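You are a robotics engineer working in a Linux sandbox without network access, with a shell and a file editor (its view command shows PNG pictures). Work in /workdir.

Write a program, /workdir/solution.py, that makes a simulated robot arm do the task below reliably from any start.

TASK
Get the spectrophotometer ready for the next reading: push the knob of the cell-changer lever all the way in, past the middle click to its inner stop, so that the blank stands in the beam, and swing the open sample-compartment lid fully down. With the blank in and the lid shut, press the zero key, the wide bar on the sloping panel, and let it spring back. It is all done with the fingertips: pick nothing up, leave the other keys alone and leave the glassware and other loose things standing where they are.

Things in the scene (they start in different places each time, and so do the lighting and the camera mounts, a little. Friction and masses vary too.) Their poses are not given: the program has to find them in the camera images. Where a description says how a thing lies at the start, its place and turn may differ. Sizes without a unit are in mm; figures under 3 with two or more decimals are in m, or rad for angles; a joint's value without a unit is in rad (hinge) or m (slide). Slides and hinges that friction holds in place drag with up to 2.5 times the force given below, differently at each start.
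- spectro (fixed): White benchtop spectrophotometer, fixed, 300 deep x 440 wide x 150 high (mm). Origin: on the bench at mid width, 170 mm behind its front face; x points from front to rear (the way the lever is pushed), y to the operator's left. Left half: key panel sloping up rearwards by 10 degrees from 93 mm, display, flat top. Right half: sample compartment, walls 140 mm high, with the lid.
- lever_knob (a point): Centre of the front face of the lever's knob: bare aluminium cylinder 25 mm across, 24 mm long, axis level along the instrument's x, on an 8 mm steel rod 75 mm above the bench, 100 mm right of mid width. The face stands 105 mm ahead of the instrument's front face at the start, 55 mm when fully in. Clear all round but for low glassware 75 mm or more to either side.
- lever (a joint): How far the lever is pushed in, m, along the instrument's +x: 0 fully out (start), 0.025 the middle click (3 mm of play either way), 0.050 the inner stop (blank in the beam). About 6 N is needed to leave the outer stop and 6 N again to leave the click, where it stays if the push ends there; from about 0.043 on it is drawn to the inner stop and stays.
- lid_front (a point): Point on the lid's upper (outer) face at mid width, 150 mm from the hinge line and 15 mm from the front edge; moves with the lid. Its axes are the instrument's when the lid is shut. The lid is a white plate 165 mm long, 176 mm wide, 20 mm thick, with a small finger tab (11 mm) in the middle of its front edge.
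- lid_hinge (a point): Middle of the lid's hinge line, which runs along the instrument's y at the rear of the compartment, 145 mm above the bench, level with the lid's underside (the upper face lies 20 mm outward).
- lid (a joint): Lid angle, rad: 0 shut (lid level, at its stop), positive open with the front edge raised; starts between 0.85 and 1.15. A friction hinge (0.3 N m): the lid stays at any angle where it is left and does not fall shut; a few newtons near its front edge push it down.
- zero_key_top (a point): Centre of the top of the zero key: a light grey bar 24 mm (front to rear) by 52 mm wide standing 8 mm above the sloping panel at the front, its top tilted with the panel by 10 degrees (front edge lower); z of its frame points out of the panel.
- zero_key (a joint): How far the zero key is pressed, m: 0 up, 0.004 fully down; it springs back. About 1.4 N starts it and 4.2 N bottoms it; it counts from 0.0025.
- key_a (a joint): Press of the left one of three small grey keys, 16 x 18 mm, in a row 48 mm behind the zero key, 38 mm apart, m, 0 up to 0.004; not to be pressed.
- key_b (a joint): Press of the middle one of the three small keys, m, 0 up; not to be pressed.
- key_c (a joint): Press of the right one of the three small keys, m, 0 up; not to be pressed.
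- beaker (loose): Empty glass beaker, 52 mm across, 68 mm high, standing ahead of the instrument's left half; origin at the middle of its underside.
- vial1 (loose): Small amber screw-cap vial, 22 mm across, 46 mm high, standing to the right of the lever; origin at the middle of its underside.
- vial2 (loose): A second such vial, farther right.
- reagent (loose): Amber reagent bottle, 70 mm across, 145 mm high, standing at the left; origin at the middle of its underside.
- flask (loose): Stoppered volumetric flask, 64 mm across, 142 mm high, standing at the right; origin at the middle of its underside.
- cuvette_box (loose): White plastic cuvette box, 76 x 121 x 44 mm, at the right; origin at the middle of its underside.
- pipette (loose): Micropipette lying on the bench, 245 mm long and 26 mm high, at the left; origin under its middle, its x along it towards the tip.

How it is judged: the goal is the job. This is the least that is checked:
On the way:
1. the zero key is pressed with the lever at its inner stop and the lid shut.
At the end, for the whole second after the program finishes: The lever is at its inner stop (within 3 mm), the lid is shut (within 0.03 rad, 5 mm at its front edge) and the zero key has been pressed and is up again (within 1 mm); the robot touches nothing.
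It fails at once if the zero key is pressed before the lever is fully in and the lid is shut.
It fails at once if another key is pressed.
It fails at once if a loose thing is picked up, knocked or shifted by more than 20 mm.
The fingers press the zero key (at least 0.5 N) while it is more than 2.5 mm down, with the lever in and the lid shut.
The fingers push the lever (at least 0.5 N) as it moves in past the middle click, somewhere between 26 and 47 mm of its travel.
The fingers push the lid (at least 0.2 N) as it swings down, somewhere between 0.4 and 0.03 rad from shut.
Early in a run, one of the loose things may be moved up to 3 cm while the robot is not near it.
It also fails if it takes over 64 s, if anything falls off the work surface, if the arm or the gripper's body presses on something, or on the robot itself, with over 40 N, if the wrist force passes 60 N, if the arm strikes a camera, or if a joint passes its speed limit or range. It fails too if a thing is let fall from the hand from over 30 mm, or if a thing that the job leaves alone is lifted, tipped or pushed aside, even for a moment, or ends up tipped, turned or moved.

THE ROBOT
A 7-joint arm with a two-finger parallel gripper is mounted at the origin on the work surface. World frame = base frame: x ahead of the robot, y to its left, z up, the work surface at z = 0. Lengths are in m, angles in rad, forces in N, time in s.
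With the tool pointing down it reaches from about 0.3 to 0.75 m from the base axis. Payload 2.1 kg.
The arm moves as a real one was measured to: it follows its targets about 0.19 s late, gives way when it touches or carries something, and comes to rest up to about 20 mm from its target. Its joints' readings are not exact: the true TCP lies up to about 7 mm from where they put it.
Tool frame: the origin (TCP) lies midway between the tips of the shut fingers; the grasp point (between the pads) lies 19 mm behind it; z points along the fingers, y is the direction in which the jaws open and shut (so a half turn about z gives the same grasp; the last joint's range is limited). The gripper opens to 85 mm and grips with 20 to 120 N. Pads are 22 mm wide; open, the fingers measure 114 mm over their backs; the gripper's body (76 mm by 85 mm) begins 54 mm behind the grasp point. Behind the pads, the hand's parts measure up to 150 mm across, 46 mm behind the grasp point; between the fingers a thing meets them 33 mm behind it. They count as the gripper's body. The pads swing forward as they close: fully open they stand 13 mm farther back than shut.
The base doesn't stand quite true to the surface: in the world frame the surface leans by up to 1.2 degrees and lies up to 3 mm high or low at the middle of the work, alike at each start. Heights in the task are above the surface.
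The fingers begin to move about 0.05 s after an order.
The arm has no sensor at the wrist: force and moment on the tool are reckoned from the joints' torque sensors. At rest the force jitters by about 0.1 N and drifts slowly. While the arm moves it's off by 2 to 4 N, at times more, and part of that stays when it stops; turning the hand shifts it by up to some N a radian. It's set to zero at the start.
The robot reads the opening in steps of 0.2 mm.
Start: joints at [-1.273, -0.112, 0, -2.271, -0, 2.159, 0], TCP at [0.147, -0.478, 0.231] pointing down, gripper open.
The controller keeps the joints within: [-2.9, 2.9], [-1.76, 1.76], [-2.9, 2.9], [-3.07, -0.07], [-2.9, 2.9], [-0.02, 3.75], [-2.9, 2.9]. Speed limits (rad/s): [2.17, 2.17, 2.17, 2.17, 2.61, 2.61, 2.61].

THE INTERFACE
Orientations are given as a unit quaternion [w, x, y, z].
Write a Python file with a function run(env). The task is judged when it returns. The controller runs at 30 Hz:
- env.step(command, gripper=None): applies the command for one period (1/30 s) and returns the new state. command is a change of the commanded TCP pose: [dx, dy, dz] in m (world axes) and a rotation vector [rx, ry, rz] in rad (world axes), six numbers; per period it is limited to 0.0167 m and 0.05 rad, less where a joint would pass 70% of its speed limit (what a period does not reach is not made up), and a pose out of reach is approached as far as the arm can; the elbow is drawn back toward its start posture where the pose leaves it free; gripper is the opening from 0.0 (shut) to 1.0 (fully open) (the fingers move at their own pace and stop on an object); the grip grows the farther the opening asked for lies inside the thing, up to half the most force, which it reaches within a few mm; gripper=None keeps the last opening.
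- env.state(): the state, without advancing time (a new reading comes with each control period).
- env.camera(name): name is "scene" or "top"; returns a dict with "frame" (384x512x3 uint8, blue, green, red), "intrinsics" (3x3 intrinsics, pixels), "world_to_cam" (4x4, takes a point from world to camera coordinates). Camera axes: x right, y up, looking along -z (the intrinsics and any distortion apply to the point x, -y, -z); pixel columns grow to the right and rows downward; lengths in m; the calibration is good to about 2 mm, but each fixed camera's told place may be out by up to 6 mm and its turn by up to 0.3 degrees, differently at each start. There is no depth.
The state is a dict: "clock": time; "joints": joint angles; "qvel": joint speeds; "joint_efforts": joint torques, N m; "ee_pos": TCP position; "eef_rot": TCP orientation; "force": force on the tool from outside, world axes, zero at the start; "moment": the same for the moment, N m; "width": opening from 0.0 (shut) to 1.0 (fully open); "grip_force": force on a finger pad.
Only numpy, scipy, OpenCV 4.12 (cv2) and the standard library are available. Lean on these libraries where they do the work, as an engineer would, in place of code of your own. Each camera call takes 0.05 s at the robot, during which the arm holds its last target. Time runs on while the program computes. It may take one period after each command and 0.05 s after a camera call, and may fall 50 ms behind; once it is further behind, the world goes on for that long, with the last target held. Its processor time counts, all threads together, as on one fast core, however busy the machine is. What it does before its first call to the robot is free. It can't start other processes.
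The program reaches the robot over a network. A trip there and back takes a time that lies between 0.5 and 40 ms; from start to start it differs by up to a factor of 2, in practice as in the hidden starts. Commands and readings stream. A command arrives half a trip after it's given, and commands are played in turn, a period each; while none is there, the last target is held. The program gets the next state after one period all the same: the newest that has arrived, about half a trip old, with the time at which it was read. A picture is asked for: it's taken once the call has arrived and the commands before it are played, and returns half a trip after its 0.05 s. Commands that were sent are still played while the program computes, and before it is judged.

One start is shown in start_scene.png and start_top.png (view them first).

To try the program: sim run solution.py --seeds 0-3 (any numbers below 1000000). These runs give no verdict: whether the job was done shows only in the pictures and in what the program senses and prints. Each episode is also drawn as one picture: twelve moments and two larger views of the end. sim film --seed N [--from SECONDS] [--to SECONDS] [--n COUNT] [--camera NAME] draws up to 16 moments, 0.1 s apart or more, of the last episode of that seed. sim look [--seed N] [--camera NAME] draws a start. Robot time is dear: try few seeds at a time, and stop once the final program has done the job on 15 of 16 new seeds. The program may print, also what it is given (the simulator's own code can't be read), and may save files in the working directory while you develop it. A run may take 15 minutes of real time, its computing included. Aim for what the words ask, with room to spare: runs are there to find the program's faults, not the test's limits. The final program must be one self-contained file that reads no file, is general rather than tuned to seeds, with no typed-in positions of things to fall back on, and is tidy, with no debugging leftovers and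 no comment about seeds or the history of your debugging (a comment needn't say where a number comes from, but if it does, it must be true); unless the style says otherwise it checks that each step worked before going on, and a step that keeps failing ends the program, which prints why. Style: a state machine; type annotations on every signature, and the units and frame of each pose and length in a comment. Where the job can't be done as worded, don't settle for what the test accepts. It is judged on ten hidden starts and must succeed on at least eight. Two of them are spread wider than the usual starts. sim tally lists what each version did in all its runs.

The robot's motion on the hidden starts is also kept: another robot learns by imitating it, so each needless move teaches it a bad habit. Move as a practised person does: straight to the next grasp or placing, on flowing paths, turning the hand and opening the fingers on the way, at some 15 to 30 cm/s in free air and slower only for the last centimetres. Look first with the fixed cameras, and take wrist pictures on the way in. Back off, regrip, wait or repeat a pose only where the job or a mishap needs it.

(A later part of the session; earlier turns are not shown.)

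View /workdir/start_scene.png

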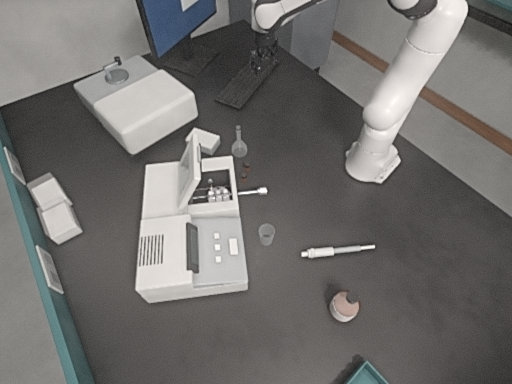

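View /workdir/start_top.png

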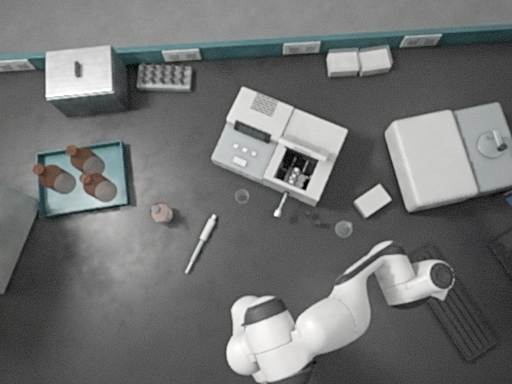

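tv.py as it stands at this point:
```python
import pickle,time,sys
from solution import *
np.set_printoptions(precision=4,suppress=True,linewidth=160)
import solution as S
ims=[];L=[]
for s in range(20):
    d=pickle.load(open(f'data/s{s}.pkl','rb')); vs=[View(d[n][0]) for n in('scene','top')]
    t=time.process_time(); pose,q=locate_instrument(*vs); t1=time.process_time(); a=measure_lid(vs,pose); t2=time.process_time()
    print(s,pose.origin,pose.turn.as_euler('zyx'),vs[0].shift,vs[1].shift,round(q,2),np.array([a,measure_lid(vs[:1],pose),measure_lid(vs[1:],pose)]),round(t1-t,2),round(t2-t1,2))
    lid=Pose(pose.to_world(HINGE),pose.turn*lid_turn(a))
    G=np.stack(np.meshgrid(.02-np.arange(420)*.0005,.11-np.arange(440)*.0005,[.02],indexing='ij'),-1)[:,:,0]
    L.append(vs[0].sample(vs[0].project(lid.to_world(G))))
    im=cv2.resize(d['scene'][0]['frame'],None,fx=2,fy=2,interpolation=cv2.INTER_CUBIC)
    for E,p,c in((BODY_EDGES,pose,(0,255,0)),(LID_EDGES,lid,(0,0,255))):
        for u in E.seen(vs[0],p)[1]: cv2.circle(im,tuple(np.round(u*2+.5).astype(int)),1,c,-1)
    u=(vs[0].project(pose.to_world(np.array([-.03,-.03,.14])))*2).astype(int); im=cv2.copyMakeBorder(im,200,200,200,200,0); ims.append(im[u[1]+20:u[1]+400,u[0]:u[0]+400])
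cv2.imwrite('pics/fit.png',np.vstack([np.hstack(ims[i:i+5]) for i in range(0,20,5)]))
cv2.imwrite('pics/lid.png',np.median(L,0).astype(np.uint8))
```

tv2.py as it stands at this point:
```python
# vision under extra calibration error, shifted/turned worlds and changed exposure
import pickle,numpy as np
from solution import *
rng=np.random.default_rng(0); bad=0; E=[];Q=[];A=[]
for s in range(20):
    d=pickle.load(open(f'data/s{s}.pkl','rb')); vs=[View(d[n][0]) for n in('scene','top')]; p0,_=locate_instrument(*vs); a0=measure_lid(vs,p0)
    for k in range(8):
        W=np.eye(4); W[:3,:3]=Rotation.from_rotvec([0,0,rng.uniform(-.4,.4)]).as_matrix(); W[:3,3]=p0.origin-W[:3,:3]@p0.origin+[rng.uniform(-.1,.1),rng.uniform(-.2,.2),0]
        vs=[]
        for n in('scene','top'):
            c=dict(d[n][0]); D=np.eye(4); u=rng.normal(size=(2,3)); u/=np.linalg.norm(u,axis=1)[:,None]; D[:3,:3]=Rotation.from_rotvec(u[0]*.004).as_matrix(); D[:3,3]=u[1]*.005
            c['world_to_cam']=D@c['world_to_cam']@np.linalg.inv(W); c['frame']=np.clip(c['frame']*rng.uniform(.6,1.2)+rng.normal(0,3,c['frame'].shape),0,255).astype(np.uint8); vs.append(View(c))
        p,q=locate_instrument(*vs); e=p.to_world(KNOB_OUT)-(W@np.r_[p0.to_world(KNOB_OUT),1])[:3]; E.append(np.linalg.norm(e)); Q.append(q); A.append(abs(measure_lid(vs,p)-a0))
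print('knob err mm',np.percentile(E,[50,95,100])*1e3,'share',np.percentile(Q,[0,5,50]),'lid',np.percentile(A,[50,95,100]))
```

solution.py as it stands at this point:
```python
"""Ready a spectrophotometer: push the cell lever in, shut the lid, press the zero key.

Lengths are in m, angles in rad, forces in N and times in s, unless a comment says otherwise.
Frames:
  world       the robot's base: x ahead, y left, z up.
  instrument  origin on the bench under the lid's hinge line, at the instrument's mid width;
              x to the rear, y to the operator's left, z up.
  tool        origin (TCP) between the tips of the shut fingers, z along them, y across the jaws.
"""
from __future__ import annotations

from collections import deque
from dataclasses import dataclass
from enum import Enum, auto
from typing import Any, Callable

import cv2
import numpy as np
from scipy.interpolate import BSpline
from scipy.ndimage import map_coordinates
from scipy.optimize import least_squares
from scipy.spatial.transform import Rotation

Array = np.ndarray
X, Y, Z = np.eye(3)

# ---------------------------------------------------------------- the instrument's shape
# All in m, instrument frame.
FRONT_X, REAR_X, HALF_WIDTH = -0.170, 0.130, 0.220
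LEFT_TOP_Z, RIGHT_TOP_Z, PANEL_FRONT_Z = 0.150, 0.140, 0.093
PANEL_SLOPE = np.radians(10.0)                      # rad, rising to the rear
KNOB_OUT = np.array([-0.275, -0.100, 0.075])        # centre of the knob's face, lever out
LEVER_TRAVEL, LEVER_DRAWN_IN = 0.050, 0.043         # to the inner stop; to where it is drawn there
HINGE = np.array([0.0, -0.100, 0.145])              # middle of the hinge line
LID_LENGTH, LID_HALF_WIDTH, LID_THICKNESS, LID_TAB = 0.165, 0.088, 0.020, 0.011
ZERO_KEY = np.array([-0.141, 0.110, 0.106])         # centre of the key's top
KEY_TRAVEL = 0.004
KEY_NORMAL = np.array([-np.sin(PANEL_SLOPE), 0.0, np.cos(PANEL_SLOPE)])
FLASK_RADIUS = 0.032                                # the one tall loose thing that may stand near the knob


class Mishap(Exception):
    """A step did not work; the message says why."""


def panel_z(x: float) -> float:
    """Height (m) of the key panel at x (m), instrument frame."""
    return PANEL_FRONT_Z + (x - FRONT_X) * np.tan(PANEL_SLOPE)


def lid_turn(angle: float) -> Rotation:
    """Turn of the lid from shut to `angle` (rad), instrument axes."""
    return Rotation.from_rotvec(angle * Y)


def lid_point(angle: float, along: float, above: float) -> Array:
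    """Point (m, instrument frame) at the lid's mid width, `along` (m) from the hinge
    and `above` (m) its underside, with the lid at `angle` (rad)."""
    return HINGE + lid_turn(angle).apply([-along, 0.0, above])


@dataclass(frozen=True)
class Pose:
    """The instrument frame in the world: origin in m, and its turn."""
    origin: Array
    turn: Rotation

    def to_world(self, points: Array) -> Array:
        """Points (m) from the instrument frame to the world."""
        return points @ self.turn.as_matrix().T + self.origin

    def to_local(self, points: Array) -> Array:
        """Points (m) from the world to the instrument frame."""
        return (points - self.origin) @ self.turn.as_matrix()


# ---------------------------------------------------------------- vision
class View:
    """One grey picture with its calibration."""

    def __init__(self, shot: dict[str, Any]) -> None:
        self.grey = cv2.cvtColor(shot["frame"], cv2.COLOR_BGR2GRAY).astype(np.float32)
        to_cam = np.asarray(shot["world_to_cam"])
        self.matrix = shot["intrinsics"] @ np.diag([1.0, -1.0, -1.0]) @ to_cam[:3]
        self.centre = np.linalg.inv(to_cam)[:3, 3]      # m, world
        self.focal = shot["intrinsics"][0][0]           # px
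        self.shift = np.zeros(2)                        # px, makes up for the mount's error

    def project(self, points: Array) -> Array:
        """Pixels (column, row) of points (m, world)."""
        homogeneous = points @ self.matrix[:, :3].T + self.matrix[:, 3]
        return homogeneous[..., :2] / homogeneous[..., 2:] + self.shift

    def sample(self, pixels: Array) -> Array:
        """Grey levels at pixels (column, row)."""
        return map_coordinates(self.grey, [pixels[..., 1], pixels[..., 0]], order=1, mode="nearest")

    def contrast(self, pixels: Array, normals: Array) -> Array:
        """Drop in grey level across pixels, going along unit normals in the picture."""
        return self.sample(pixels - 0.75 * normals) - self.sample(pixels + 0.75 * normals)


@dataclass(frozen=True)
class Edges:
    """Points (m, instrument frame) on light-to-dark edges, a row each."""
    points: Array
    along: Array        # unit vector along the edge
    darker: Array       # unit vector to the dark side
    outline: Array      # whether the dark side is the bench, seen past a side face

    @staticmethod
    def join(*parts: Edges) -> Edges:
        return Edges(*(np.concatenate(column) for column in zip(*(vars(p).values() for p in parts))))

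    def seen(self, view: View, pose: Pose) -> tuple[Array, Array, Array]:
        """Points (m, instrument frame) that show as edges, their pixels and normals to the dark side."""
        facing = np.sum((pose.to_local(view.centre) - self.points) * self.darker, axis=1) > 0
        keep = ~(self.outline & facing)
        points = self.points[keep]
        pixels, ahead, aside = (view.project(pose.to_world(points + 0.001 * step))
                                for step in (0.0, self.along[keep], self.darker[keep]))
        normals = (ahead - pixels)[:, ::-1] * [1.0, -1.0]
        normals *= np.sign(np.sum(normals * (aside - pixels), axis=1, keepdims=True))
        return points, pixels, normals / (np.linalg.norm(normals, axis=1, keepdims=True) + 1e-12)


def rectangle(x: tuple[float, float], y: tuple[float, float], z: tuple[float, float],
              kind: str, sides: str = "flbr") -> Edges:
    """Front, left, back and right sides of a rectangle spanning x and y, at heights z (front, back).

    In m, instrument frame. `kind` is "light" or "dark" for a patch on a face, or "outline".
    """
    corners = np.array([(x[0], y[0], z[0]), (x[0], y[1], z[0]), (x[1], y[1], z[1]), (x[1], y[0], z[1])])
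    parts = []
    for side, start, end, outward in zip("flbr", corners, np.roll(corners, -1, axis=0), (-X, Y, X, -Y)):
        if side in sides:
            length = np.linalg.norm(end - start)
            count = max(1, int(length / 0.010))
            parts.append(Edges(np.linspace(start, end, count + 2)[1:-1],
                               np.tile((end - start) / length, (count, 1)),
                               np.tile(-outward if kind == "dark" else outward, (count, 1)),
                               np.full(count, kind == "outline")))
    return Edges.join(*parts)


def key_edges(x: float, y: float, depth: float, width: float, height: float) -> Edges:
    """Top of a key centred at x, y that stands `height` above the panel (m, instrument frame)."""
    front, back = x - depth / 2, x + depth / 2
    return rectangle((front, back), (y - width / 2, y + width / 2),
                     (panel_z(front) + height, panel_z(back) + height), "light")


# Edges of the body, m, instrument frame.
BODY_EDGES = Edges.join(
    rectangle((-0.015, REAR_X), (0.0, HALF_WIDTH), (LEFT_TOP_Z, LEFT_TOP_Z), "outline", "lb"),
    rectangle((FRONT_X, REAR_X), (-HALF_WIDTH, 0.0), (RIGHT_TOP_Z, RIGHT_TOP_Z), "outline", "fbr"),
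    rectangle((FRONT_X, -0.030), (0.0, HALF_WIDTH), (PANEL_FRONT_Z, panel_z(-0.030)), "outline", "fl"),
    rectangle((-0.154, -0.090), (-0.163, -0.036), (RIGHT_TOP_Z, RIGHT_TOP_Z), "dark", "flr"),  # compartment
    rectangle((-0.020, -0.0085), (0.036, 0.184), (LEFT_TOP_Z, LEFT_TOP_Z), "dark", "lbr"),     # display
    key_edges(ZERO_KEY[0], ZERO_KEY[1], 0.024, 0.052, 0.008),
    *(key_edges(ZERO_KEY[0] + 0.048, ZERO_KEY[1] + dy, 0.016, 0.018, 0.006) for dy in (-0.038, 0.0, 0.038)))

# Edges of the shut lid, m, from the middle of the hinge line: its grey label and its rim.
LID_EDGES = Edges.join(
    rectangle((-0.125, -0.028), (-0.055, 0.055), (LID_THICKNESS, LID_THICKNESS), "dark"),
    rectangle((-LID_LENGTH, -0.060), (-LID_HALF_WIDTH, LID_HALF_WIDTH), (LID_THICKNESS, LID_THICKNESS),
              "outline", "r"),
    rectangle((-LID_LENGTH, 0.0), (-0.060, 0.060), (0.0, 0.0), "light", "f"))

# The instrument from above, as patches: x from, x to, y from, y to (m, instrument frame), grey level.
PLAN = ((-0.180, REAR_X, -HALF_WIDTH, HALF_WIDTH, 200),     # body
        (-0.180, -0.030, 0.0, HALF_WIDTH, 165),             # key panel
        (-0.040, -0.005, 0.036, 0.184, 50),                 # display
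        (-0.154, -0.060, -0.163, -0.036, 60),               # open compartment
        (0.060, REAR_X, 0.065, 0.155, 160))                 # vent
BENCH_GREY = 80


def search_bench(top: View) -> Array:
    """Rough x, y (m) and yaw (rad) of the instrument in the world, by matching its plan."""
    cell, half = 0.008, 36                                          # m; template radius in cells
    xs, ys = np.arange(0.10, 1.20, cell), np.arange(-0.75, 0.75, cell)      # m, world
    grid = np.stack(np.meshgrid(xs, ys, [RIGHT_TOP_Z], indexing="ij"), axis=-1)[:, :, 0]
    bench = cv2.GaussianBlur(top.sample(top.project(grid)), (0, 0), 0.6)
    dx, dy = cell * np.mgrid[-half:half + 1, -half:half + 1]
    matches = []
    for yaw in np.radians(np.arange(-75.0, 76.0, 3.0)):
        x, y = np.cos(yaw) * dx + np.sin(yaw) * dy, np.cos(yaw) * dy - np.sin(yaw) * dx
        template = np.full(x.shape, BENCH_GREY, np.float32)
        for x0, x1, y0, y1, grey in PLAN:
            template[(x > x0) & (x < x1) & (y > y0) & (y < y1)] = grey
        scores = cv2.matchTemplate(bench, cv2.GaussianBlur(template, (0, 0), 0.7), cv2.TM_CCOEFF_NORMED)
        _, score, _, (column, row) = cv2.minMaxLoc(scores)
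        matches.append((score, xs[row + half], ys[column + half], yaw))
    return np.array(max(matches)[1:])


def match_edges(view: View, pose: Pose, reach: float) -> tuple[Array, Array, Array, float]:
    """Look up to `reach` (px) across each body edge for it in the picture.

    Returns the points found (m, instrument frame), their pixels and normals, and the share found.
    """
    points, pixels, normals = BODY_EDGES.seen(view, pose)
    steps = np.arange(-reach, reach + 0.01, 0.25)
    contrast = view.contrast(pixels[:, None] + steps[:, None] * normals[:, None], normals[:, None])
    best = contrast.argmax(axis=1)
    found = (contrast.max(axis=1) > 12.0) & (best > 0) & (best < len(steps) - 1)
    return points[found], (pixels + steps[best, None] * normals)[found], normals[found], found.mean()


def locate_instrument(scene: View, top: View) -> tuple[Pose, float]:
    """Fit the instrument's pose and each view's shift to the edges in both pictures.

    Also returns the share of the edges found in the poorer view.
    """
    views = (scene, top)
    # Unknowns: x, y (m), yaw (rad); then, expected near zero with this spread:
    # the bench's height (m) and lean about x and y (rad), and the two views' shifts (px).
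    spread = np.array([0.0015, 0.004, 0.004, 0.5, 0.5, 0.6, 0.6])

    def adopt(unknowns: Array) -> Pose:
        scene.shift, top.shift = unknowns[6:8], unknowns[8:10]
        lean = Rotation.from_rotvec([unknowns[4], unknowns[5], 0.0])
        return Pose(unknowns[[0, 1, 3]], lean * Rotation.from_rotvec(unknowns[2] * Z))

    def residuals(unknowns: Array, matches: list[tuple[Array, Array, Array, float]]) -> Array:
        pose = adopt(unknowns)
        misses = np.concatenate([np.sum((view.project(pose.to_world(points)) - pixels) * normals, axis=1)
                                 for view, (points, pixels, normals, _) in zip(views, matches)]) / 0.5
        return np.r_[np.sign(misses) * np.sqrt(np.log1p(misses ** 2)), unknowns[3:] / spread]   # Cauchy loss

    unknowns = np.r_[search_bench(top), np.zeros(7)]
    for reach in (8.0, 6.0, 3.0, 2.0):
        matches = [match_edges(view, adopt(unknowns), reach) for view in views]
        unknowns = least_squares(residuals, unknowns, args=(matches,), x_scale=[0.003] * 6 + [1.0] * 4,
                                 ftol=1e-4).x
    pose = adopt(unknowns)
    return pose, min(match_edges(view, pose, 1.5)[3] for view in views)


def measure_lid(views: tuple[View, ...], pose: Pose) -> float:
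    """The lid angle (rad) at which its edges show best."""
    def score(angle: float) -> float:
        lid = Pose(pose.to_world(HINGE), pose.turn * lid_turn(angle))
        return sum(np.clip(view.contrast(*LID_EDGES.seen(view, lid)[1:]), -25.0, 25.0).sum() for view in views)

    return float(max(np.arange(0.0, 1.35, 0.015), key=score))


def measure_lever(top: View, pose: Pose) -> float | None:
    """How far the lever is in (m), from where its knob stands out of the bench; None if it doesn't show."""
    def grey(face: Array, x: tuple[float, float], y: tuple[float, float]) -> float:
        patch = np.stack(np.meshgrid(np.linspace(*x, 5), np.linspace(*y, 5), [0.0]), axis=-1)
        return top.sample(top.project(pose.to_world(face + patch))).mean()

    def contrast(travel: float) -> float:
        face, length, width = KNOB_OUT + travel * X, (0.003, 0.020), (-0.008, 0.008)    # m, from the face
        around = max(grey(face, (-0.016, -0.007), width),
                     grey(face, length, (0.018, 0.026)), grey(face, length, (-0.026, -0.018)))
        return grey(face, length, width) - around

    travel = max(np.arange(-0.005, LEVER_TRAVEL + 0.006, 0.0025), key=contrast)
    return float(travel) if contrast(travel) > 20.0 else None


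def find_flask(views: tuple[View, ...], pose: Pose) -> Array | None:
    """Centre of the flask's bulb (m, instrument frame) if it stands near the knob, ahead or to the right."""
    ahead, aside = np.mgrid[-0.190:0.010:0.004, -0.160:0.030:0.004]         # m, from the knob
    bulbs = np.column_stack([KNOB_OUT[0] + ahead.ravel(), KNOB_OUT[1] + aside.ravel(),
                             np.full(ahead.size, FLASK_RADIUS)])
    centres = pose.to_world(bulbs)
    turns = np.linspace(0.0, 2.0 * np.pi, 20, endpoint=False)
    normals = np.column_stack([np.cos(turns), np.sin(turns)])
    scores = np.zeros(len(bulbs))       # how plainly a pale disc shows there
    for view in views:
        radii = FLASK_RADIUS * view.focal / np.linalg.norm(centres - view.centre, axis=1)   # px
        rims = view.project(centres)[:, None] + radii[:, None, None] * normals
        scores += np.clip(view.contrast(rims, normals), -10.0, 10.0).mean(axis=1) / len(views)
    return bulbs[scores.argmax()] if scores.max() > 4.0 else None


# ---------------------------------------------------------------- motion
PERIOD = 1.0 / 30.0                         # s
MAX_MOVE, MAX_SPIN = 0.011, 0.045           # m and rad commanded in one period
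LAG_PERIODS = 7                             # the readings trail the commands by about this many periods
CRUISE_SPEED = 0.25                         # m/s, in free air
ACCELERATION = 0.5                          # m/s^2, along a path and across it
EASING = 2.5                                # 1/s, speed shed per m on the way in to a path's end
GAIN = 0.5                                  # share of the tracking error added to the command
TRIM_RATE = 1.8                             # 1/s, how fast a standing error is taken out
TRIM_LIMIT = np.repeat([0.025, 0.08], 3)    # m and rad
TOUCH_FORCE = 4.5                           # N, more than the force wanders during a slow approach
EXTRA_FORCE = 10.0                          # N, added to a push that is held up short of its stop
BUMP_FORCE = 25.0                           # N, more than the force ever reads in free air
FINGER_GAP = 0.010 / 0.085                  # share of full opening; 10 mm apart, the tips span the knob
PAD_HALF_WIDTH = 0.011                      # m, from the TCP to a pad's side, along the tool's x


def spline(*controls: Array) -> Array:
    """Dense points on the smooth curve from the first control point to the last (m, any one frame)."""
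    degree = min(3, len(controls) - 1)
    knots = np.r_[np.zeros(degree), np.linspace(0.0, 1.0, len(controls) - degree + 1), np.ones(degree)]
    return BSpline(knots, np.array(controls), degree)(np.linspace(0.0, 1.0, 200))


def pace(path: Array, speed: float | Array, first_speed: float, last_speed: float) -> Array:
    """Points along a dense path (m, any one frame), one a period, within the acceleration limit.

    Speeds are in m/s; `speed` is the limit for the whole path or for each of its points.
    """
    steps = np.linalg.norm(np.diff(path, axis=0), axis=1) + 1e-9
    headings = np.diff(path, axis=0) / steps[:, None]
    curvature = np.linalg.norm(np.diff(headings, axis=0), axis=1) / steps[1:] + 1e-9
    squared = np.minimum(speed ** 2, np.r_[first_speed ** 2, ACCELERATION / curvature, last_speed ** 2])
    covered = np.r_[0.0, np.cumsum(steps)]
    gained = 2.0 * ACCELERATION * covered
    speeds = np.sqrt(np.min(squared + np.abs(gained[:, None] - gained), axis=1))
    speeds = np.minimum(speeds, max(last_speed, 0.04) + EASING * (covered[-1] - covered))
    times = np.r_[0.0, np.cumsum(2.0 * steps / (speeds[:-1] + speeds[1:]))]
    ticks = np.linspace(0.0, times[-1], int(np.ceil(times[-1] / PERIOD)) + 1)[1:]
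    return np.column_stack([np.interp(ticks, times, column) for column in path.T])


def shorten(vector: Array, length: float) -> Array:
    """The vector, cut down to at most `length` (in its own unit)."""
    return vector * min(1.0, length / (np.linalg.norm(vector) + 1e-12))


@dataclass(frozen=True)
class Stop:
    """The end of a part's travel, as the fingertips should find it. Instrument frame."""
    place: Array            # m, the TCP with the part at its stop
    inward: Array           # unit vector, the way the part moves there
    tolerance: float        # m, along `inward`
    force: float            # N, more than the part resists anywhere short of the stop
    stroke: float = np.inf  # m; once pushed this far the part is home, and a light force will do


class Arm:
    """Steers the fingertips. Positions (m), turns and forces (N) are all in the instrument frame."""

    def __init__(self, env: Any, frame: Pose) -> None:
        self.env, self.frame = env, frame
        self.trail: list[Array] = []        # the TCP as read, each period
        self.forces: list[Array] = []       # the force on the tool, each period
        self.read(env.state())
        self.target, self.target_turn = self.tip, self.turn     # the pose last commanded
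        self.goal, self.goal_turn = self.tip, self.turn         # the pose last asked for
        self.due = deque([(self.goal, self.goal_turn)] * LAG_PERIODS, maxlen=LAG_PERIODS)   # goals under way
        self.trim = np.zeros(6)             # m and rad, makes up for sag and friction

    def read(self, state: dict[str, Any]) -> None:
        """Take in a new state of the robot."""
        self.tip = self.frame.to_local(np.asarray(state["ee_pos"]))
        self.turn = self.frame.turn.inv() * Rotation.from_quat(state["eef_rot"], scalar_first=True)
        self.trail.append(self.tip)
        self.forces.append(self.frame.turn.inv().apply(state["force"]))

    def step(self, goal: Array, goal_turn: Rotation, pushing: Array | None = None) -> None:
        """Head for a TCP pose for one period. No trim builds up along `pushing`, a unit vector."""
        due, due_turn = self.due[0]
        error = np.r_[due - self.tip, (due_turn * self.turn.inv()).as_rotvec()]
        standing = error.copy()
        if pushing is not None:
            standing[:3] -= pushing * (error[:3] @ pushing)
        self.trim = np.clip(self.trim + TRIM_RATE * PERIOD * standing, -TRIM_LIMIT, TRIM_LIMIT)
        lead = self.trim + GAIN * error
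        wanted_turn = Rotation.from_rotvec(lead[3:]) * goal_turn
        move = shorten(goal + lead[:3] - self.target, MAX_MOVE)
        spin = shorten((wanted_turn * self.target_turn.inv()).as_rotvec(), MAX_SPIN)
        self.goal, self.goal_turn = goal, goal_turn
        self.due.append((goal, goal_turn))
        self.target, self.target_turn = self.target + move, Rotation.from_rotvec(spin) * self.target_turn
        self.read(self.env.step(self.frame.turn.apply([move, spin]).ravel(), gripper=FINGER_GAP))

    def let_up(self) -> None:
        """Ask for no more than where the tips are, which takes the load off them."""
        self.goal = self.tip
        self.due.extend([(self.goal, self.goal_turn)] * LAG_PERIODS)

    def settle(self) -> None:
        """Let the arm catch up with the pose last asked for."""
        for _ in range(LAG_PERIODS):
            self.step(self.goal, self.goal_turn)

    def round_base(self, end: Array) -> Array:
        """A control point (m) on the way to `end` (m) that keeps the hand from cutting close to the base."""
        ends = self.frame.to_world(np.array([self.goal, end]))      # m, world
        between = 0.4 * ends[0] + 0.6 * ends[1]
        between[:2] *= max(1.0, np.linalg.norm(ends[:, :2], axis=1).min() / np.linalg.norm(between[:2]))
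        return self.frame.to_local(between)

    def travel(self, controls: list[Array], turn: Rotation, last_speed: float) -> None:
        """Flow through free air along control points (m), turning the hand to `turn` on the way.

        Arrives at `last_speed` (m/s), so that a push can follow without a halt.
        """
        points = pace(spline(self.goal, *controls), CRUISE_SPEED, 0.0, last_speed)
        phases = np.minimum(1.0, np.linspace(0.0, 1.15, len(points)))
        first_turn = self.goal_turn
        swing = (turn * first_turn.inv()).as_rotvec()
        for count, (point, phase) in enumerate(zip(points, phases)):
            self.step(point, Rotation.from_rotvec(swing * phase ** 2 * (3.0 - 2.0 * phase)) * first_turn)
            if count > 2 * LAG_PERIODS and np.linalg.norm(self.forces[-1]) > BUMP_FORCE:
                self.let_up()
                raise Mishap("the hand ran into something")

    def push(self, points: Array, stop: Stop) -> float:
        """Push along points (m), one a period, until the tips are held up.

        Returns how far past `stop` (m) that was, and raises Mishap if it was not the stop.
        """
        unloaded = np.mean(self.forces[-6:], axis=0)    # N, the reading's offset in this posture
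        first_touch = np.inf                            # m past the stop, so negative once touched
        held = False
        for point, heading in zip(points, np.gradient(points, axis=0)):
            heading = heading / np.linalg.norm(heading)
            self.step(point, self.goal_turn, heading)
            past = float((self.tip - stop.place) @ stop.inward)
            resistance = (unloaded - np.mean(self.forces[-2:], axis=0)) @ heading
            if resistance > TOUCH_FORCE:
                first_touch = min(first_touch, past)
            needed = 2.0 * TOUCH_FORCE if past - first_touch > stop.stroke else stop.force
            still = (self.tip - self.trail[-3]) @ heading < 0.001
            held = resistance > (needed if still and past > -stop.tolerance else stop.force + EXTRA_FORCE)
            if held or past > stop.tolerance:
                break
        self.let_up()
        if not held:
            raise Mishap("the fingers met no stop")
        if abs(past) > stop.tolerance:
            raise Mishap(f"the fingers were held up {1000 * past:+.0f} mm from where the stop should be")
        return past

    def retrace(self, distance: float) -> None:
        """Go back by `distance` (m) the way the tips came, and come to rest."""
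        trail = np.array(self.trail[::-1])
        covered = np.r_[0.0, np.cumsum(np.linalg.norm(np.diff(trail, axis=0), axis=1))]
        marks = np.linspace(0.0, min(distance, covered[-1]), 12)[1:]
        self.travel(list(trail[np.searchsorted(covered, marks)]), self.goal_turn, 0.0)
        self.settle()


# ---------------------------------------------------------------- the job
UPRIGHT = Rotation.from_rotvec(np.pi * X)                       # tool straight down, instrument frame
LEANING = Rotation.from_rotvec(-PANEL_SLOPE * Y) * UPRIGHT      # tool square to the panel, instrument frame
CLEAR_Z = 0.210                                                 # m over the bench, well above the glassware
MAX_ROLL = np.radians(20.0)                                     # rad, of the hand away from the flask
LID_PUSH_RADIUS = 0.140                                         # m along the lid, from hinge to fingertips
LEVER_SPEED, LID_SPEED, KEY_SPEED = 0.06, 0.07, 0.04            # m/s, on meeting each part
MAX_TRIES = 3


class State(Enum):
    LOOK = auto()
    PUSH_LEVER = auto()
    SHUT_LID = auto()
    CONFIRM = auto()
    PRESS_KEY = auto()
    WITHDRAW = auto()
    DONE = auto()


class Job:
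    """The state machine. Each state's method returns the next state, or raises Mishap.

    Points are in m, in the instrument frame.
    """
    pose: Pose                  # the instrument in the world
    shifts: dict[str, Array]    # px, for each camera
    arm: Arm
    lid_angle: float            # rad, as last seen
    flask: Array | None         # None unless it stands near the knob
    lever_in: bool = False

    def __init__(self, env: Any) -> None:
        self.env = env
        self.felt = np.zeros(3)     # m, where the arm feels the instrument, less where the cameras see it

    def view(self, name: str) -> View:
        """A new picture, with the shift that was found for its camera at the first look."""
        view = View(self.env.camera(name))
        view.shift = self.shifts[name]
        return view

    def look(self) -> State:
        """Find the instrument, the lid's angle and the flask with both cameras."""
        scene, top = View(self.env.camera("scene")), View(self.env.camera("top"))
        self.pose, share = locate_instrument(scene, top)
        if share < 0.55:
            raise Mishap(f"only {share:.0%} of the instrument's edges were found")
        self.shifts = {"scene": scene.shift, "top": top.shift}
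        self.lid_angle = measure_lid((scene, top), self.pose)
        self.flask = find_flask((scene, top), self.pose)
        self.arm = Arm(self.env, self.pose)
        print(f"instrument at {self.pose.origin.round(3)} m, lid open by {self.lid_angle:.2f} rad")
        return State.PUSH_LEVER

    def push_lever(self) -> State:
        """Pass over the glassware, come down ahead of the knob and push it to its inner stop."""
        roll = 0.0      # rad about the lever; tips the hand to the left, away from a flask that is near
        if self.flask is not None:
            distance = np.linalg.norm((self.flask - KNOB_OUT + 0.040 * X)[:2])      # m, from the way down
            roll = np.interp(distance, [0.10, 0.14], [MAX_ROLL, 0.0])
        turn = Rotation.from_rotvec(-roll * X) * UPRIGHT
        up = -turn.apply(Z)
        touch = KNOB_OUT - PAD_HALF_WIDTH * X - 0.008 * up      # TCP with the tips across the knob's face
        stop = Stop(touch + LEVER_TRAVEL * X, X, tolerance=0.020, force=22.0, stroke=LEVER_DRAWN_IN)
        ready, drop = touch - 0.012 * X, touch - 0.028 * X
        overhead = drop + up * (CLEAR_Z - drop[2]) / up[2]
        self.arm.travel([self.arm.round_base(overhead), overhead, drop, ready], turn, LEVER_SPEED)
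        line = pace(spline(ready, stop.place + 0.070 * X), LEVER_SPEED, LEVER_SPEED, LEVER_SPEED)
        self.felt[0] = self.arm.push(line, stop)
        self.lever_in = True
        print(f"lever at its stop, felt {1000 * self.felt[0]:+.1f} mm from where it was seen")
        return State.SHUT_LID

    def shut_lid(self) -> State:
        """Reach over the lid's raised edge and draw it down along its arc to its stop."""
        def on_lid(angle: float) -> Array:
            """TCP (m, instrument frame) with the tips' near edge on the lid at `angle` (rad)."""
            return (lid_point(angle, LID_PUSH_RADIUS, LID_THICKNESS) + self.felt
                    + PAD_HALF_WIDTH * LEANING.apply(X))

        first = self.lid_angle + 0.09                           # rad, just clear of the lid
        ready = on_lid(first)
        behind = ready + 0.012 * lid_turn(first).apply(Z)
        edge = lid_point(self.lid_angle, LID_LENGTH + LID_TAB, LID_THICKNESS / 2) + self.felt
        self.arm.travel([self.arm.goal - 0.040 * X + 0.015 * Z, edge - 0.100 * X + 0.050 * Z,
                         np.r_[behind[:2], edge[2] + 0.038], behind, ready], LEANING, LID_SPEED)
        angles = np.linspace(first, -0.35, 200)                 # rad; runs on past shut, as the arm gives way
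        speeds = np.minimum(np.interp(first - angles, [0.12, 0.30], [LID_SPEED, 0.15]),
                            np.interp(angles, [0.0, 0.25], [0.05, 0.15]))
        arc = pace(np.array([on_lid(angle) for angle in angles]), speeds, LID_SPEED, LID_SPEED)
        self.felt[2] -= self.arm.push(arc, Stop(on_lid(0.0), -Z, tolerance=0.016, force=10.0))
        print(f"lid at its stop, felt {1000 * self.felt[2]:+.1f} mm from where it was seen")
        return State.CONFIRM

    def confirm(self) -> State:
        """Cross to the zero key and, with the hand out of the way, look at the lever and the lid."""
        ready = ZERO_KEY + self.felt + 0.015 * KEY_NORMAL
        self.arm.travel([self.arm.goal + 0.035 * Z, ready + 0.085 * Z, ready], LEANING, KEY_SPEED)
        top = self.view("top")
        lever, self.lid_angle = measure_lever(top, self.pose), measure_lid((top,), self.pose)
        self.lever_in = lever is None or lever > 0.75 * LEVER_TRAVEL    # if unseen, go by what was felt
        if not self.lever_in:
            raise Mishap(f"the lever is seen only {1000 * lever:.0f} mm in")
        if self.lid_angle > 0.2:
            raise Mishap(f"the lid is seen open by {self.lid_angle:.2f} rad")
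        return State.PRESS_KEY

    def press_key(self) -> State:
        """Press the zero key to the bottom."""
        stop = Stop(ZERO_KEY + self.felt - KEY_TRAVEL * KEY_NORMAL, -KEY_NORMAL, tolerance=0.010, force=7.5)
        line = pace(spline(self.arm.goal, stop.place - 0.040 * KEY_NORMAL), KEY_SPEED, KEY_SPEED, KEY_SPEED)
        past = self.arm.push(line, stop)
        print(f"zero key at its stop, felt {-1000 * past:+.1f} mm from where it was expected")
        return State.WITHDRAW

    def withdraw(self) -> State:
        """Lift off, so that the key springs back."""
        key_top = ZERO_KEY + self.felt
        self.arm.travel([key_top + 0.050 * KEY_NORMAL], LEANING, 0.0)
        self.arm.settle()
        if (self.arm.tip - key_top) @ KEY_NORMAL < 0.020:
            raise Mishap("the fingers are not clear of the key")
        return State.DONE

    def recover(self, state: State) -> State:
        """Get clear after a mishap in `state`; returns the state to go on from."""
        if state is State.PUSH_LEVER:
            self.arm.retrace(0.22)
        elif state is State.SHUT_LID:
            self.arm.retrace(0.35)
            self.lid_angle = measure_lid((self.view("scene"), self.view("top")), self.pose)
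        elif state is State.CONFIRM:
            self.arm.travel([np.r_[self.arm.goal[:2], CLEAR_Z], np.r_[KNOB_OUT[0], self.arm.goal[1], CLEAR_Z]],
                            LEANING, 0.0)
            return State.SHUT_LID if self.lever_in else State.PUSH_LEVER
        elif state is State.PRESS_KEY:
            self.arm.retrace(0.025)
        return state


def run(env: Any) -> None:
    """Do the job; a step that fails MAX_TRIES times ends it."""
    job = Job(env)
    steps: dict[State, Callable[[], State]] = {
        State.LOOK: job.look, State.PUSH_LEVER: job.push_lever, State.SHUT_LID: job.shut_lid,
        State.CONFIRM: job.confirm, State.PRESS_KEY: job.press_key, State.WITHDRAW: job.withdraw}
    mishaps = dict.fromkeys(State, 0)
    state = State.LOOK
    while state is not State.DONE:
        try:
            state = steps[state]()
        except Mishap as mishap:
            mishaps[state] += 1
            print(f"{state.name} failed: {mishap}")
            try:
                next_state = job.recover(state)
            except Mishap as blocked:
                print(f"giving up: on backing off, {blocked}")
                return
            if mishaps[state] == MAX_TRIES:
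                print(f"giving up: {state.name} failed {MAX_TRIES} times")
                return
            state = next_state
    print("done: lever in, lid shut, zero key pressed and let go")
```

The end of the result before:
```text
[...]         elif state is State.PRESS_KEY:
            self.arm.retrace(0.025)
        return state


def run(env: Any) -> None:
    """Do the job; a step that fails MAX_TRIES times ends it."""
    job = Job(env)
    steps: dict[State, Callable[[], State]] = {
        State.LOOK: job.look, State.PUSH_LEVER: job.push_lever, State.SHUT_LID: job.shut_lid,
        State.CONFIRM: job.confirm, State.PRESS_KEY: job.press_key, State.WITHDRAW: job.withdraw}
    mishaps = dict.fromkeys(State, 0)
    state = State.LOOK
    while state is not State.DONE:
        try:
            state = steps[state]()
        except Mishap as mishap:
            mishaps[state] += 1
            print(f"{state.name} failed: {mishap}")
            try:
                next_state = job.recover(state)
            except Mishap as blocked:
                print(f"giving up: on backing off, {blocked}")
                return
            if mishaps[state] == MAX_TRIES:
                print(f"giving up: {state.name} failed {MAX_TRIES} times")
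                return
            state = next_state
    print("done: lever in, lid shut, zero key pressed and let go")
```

```bash
cd /workdir; export OMP_NUM_THREADS=1 OPENBLAS_NUM_THREADS=1
python3 - <<'E'
t=open('solution.py').read()
def rep(a,b):
    global t
    assert t.count(a)==1,a
    t=t.replace(a,b)
rep('''matches: list[tuple[Array, Array, Array, float]]) -> Array:
        pose = adopt(unknowns)
''','''matches: list[tuple[Array, Array, Array, float]], scale: float) -> Array:
        """Misses of the edges under a Cauchy loss that sets in at `scale` (px), then the priors."""
        pose = adopt(unknowns)
''')
rep('''in zip(views, matches)]) / 0.5
        return np.r_[np.sign(misses) * np.sqrt(np.log1p(misses ** 2)), unknowns[3:] / spread]   # Cauchy loss
''','''in zip(views, matches)])
        softened = np.sign(misses) * scale * np.sqrt(np.log1p((misses / scale) ** 2))
        return np.r_[softened / edge_noise, unknowns[3:] / spread]
''')
rep('''0.5, 0.5, 0.6, 0.6])
''','''0.5, 0.5, 0.6, 0.6])
    edge_noise = 0.5    # px
''')
rep('''    for reach in (8.0, 6.0, 3.0, 2.0):
''','''    for reach, scale in ((10.0, 5.0), (8.0, 3.0), (5.0, 1.5), (3.0, 0.5), (2.0, 0.5)):      # px
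''')
rep('''args=(matches,), x_scale=[0.003] * 6 + [1.0] * 4,
                                 ftol=1e-4).x''','''args=(matches, scale),
                                 x_scale=[0.003] * 6 + [1.0] * 4, ftol=1e-4).x''')
rep('''    def adopt(unknowns: Array) -> Pose:
''','''    def adopt(unknowns: Array) -> Pose:
        """Give the views their shifts, and return the instrument's pose."""
''')
rep('''    def join(*parts: Edges) -> Edges:
''','''    def join(*parts: Edges) -> Edges:
        """All the parts' points together."""
''')
rep("# m past the stop, so negative once touched","# m past the stop, where the tips met the part")
rep("self.arm.goal - 0.040 * X + 0.015 * Z","self.arm.goal - 0.048 * X + 0.015 * Z")
rep('''rad")
        return State.PRESS_KEY''','''rad")
        print("lid seen shut, " + ("knob not seen" if lever is None else f"lever seen {1000 * lever:.0f} mm in"))
        return State.PRESS_KEY''')
rep("self.centre = np.linalg.inv(to_cam)[:3, 3]      # m, world","self.centre = np.linalg.inv(to_cam)[:3, 3]      # m, world")
rep('''        """Grey levels at pixels''','''        """Grey levels at pixels''')
rep('''    def grey(face: Array, x: tuple[float, float], y: tuple[float, float]) -> float:
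''','''    def grey(face: Array, x: tuple[float, float], y: tuple[float, float]) -> float:
        """Mean grey level of a level patch that spans x and y from `face` (m, instrument frame)."""
''')
rep('''    def contrast(travel: float) -> float:
''','''    def contrast(travel: float) -> float:
        """How much lighter than its surroundings the knob's place is, with the lever `travel` (m) in."""
''')
rep('''    def score(angle: float) -> float:
''','''    def score(angle: float) -> float:
        """Contrast along the lid's edges, were it at `angle` (rad)."""
''')
rep('''            self.arm.retrace(0.22)
''','''            self.arm.retrace(0.22)          # m, up to where the way down began
''')
rep('''            self.arm.retrace(0.35)
''','''            self.arm.retrace(0.35)          # m, back over the lid's edge
''')
rep('''            self.arm.retrace(0.025)
''','''            self.arm.retrace(0.025)         # m, to just above the key
''')
rep('''    pose: Pose                  # the instrument in the world
''','''    pose: Pose                  # the instrument in the world (m)
''')
rep("    flask: Array | None         # None unless it stands near the knob","    flask: Array | None         # m, its bulb; None unless it stands near the knob")
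rep("        self.arm.settle()\n        if (self.arm.tip - key_top) @ KEY_NORMAL < 0.020:","        self.arm.settle()\n        if (self.arm.tip - key_top) @ KEY_NORMAL < 0.020:       # m")
rep("        if self.lid_angle > 0.2:\n","        if self.lid_angle > 0.2:                                        # rad; from above, no finer\n")
open('solution.py','w').write(t)
E
sed -i 's/for k in range(8)/for k in range(25)/' tv2.py; python3 tv2.py; cp solution.py t2.py; python3 tv.py | cut -c1-150; awk 'length>115' solution.py; sed -n 296,345p solution.py
```

```text
knob err mm [4.12735247 6.76424612 8.8160436 ] share [0.78571429 0.79964286 0.90217391] lid [0.   0.03 0.06]
0 [ 0.7017 -0.0084  0.006 ] [ 0.078  -0.0016 -0.0019] [ 0.7069 -0.8574] [-0.1668 -1.8369] 0.92 [1.08 1.11 1.05] 0.07 0.02
1 [0.7305 0.01   0.0027] [ 0.1409 -0.0032 -0.0012] [-0.873  -0.1971] [-1.6583  1.2233] 0.91 [0.945 0.945 0.93 ] 0.07 0.02
2 [0.715  0.0087 0.003 ] [-0.0671 -0.0065 -0.0006] [0.9571 0.4062] [ 0.5287 -2.5991] 0.92 [1.005 1.005 1.005] 0.07 0.02
3 [ 0.6451 -0.0827  0.0043] [ 0.0981 -0.0058 -0.0066] [0.1996 0.432 ] [ 1.1395 -0.195 ] 0.79 [0.84 0.84 0.84] 0.07 0.02
4 [0.705  0.0349 0.002 ] [ 0.1315 -0.0003 -0.0029] [-0.0214 -0.1683] [0.5171 0.3072] 0.89 [1.035 1.035 0.975] 0.06 0.02
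5 [0.7103 0.0071 0.005 ] [-0.0446 -0.0012 -0.0023] [-0.3127 -0.4597] [0.4761 0.5188] 0.9 [0.87  0.87  0.855] 0.07 0.02
6 [ 0.7333 -0.009   0.0056] [-0.0401 -0.0018 -0.0047] [ 0.1941 -0.115 ] [1.1271 1.5737] 0.95 [1.11  1.11  1.125] 0.07 0.02
7 [0.7004 0.0287 0.0029] [ 0.0248 -0.0019 -0.0055] [ 0.7622 -0.4763] [ 0.8164 -0.5014] 0.9 [0.9   0.9   0.915] 0.07 0.02
8 [0.7277 0.0066 0.004 ] [-0.2095 -0.0047 -0.0046] [-0.2841  0.2135] [0.5549 0.3604] 0.95 [1.08 1.08 1.08] 0.07 0.02
9 [0.6796 0.0322 0.0041] [ 0.2234 -0.003  -0.0007] [ 0.7577 -0.2191] [ 0.5201 -1.9727] 0.87 [1.035 1.065 1.035] 0.07 0.02
10 [ 0.7221 -0.1058  0.0045] [-0.3034 -0.003  -0.0032] [0.0639 0.1106] [0.9426 0.3743] 0.95 [1.005 1.005 0.96 ] 0.07 0.02
11 [ 0.6694 -0.0036  0.0033] [ 0.1078 -0.0024 -0.006 ] [-0.5248 -0.0202] [-0.2598  0.8734] 0.81 [0.885 0.9   0.93 ] 0.07 0.02
12 [0.712  0.1795 0.0001] [-0.082  -0.0041 -0.0043] [-0.2238 -0.1731] [-0.8374 -0.6059] 0.9 [0.93  0.915 0.93 ] 0.06 0.02
13 [0.7123 0.01   0.0059] [ 0.126  -0.0054 -0.005 ] [ 0.4263 -0.6645] [-0.2929 -1.8615] 0.82 [0.87  0.87  0.855] 0.06 0.02
14 [ 0.675  -0.055   0.0028] [ 0.2768 -0.0038 -0.0048] [-0.1693 -0.0924] [-0.0082  0.2217] 0.86 [1.035 0.975 1.035] 0.06 0.02
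15 [ 0.7084  0.1641 -0.0003] [ 0.1561 -0.0024 -0.0023] [-0.0328  0.0483] [-0.9052 -0.542 ] 0.87 [0.99  0.99  1.005] 0.07 0.02
16 [ 0.7104 -0.0827  0.0014] [-0.0643 -0.0045 -0.0029] [0.5404 1.4981] [2.0733 0.3248] 0.93 [1.005 1.005 1.005] 0.07 0.02
17 [0.7047 0.0159 0.0044] [-0.0194 -0.0009 -0.0032] [-1.0993 -0.2937] [-0.6791  2.6514] 0.9 [0.915 0.915 0.9  ] 0.07 0.02
18 [0.7132 0.1289 0.0001] [-0.0674 -0.0035 -0.0047] [0.2382 0.0224] [-0.2951 -0.0191] 0.91 [1.11 1.11 1.11] 0.07 0.02
19 [ 0.7325 -0.0086  0.0018] [-0.324  -0.0001 -0.0041] [ 0.2278 -0.5918] [-0.8315 -1.5948] 0.94 [0.915 0.915 0.915] 0.06 0.02
EASING = 2.5                                # 1/s, speed shed per m on the way in to a path's end
GAIN = 0.5                                  # share of the tracking error added to the command
TRIM_RATE = 1.8                             # 1/s, how fast a standing error is taken out
TRIM_LIMIT = np.repeat([0.025, 0.08], 3)    # m and rad
TOUCH_FORCE = 4.5                           # N, more than the force wanders during a slow approach
EXTRA_FORCE = 10.0                          # N, added to a push that is held up short of its stop
BUMP_FORCE = 25.0                           # N, more than the force ever reads in free air
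FINGER_GAP = 0.010 / 0.085                  # share of full opening; 10 mm apart, the tips span the knob
PAD_HALF_WIDTH = 0.011                      # m, from the TCP to a pad's side, along the tool's x


def spline(*controls: Array) -> Array:
    """Dense points on the smooth curve from the first control point to the last (m, any one frame)."""
    degree = min(3, len(controls) - 1)
    knots = np.r_[np.zeros(degree), np.linspace(0.0, 1.0, len(controls) - degree + 1), np.ones(degree)]
    return BSpline(knots, np.array(controls), degree)(np.linspace(0.0, 1.0, 200))


def pace(path: Array, speed: float | Array, first_speed: float, last_speed: float) -> Array:
    """Points along a dense path (m, any one frame), one a period, within the acceleration limit.

    Speeds are in m/s; `speed` is the limit for the whole path or for each of its points.
    """
    steps = np.linalg.norm(np.diff(path, axis=0), axis=1) + 1e-9
    headings = np.diff(path, axis=0) / steps[:, None]
    curvature = np.linalg.norm(np.diff(headings, axis=0), axis=1) / steps[1:] + 1e-9
    squared = np.minimum(speed ** 2, np.r_[first_speed ** 2, ACCELERATION / curvature, last_speed ** 2])
    covered = np.r_[0.0, np.cumsum(steps)]
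    gained = 2.0 * ACCELERATION * covered
    speeds = np.sqrt(np.min(squared + np.abs(gained[:, None] - gained), axis=1))
    speeds = np.minimum(speeds, max(last_speed, 0.04) + EASING * (covered[-1] - covered))
    times = np.r_[0.0, np.cumsum(2.0 * steps / (speeds[:-1] + speeds[1:]))]
    ticks = np.linspace(0.0, times[-1], int(np.ceil(times[-1] / PERIOD)) + 1)[1:]
    return np.column_stack([np.interp(ticks, times, column) for column in path.T])


def shorten(vector: Array, length: float) -> Array:
    """The vector, cut down to at most `length` (in its own unit)."""
    return vector * min(1.0, length / (np.linalg.norm(vector) + 1e-12))


@dataclass(frozen=True)
class Stop:
    """The end of a part's travel, as the fingertips should find it. Instrument frame."""
    place: Array            # m, the TCP with the part at its stop
    inward: Array           # unit vector, the way the part moves there
    tolerance: float        # m, along `inward`
    force: float            # N, more than the part resists anywhere short of the stop
    stroke: float = np.inf  # m; once pushed this far the part is home, and a light force will do
```

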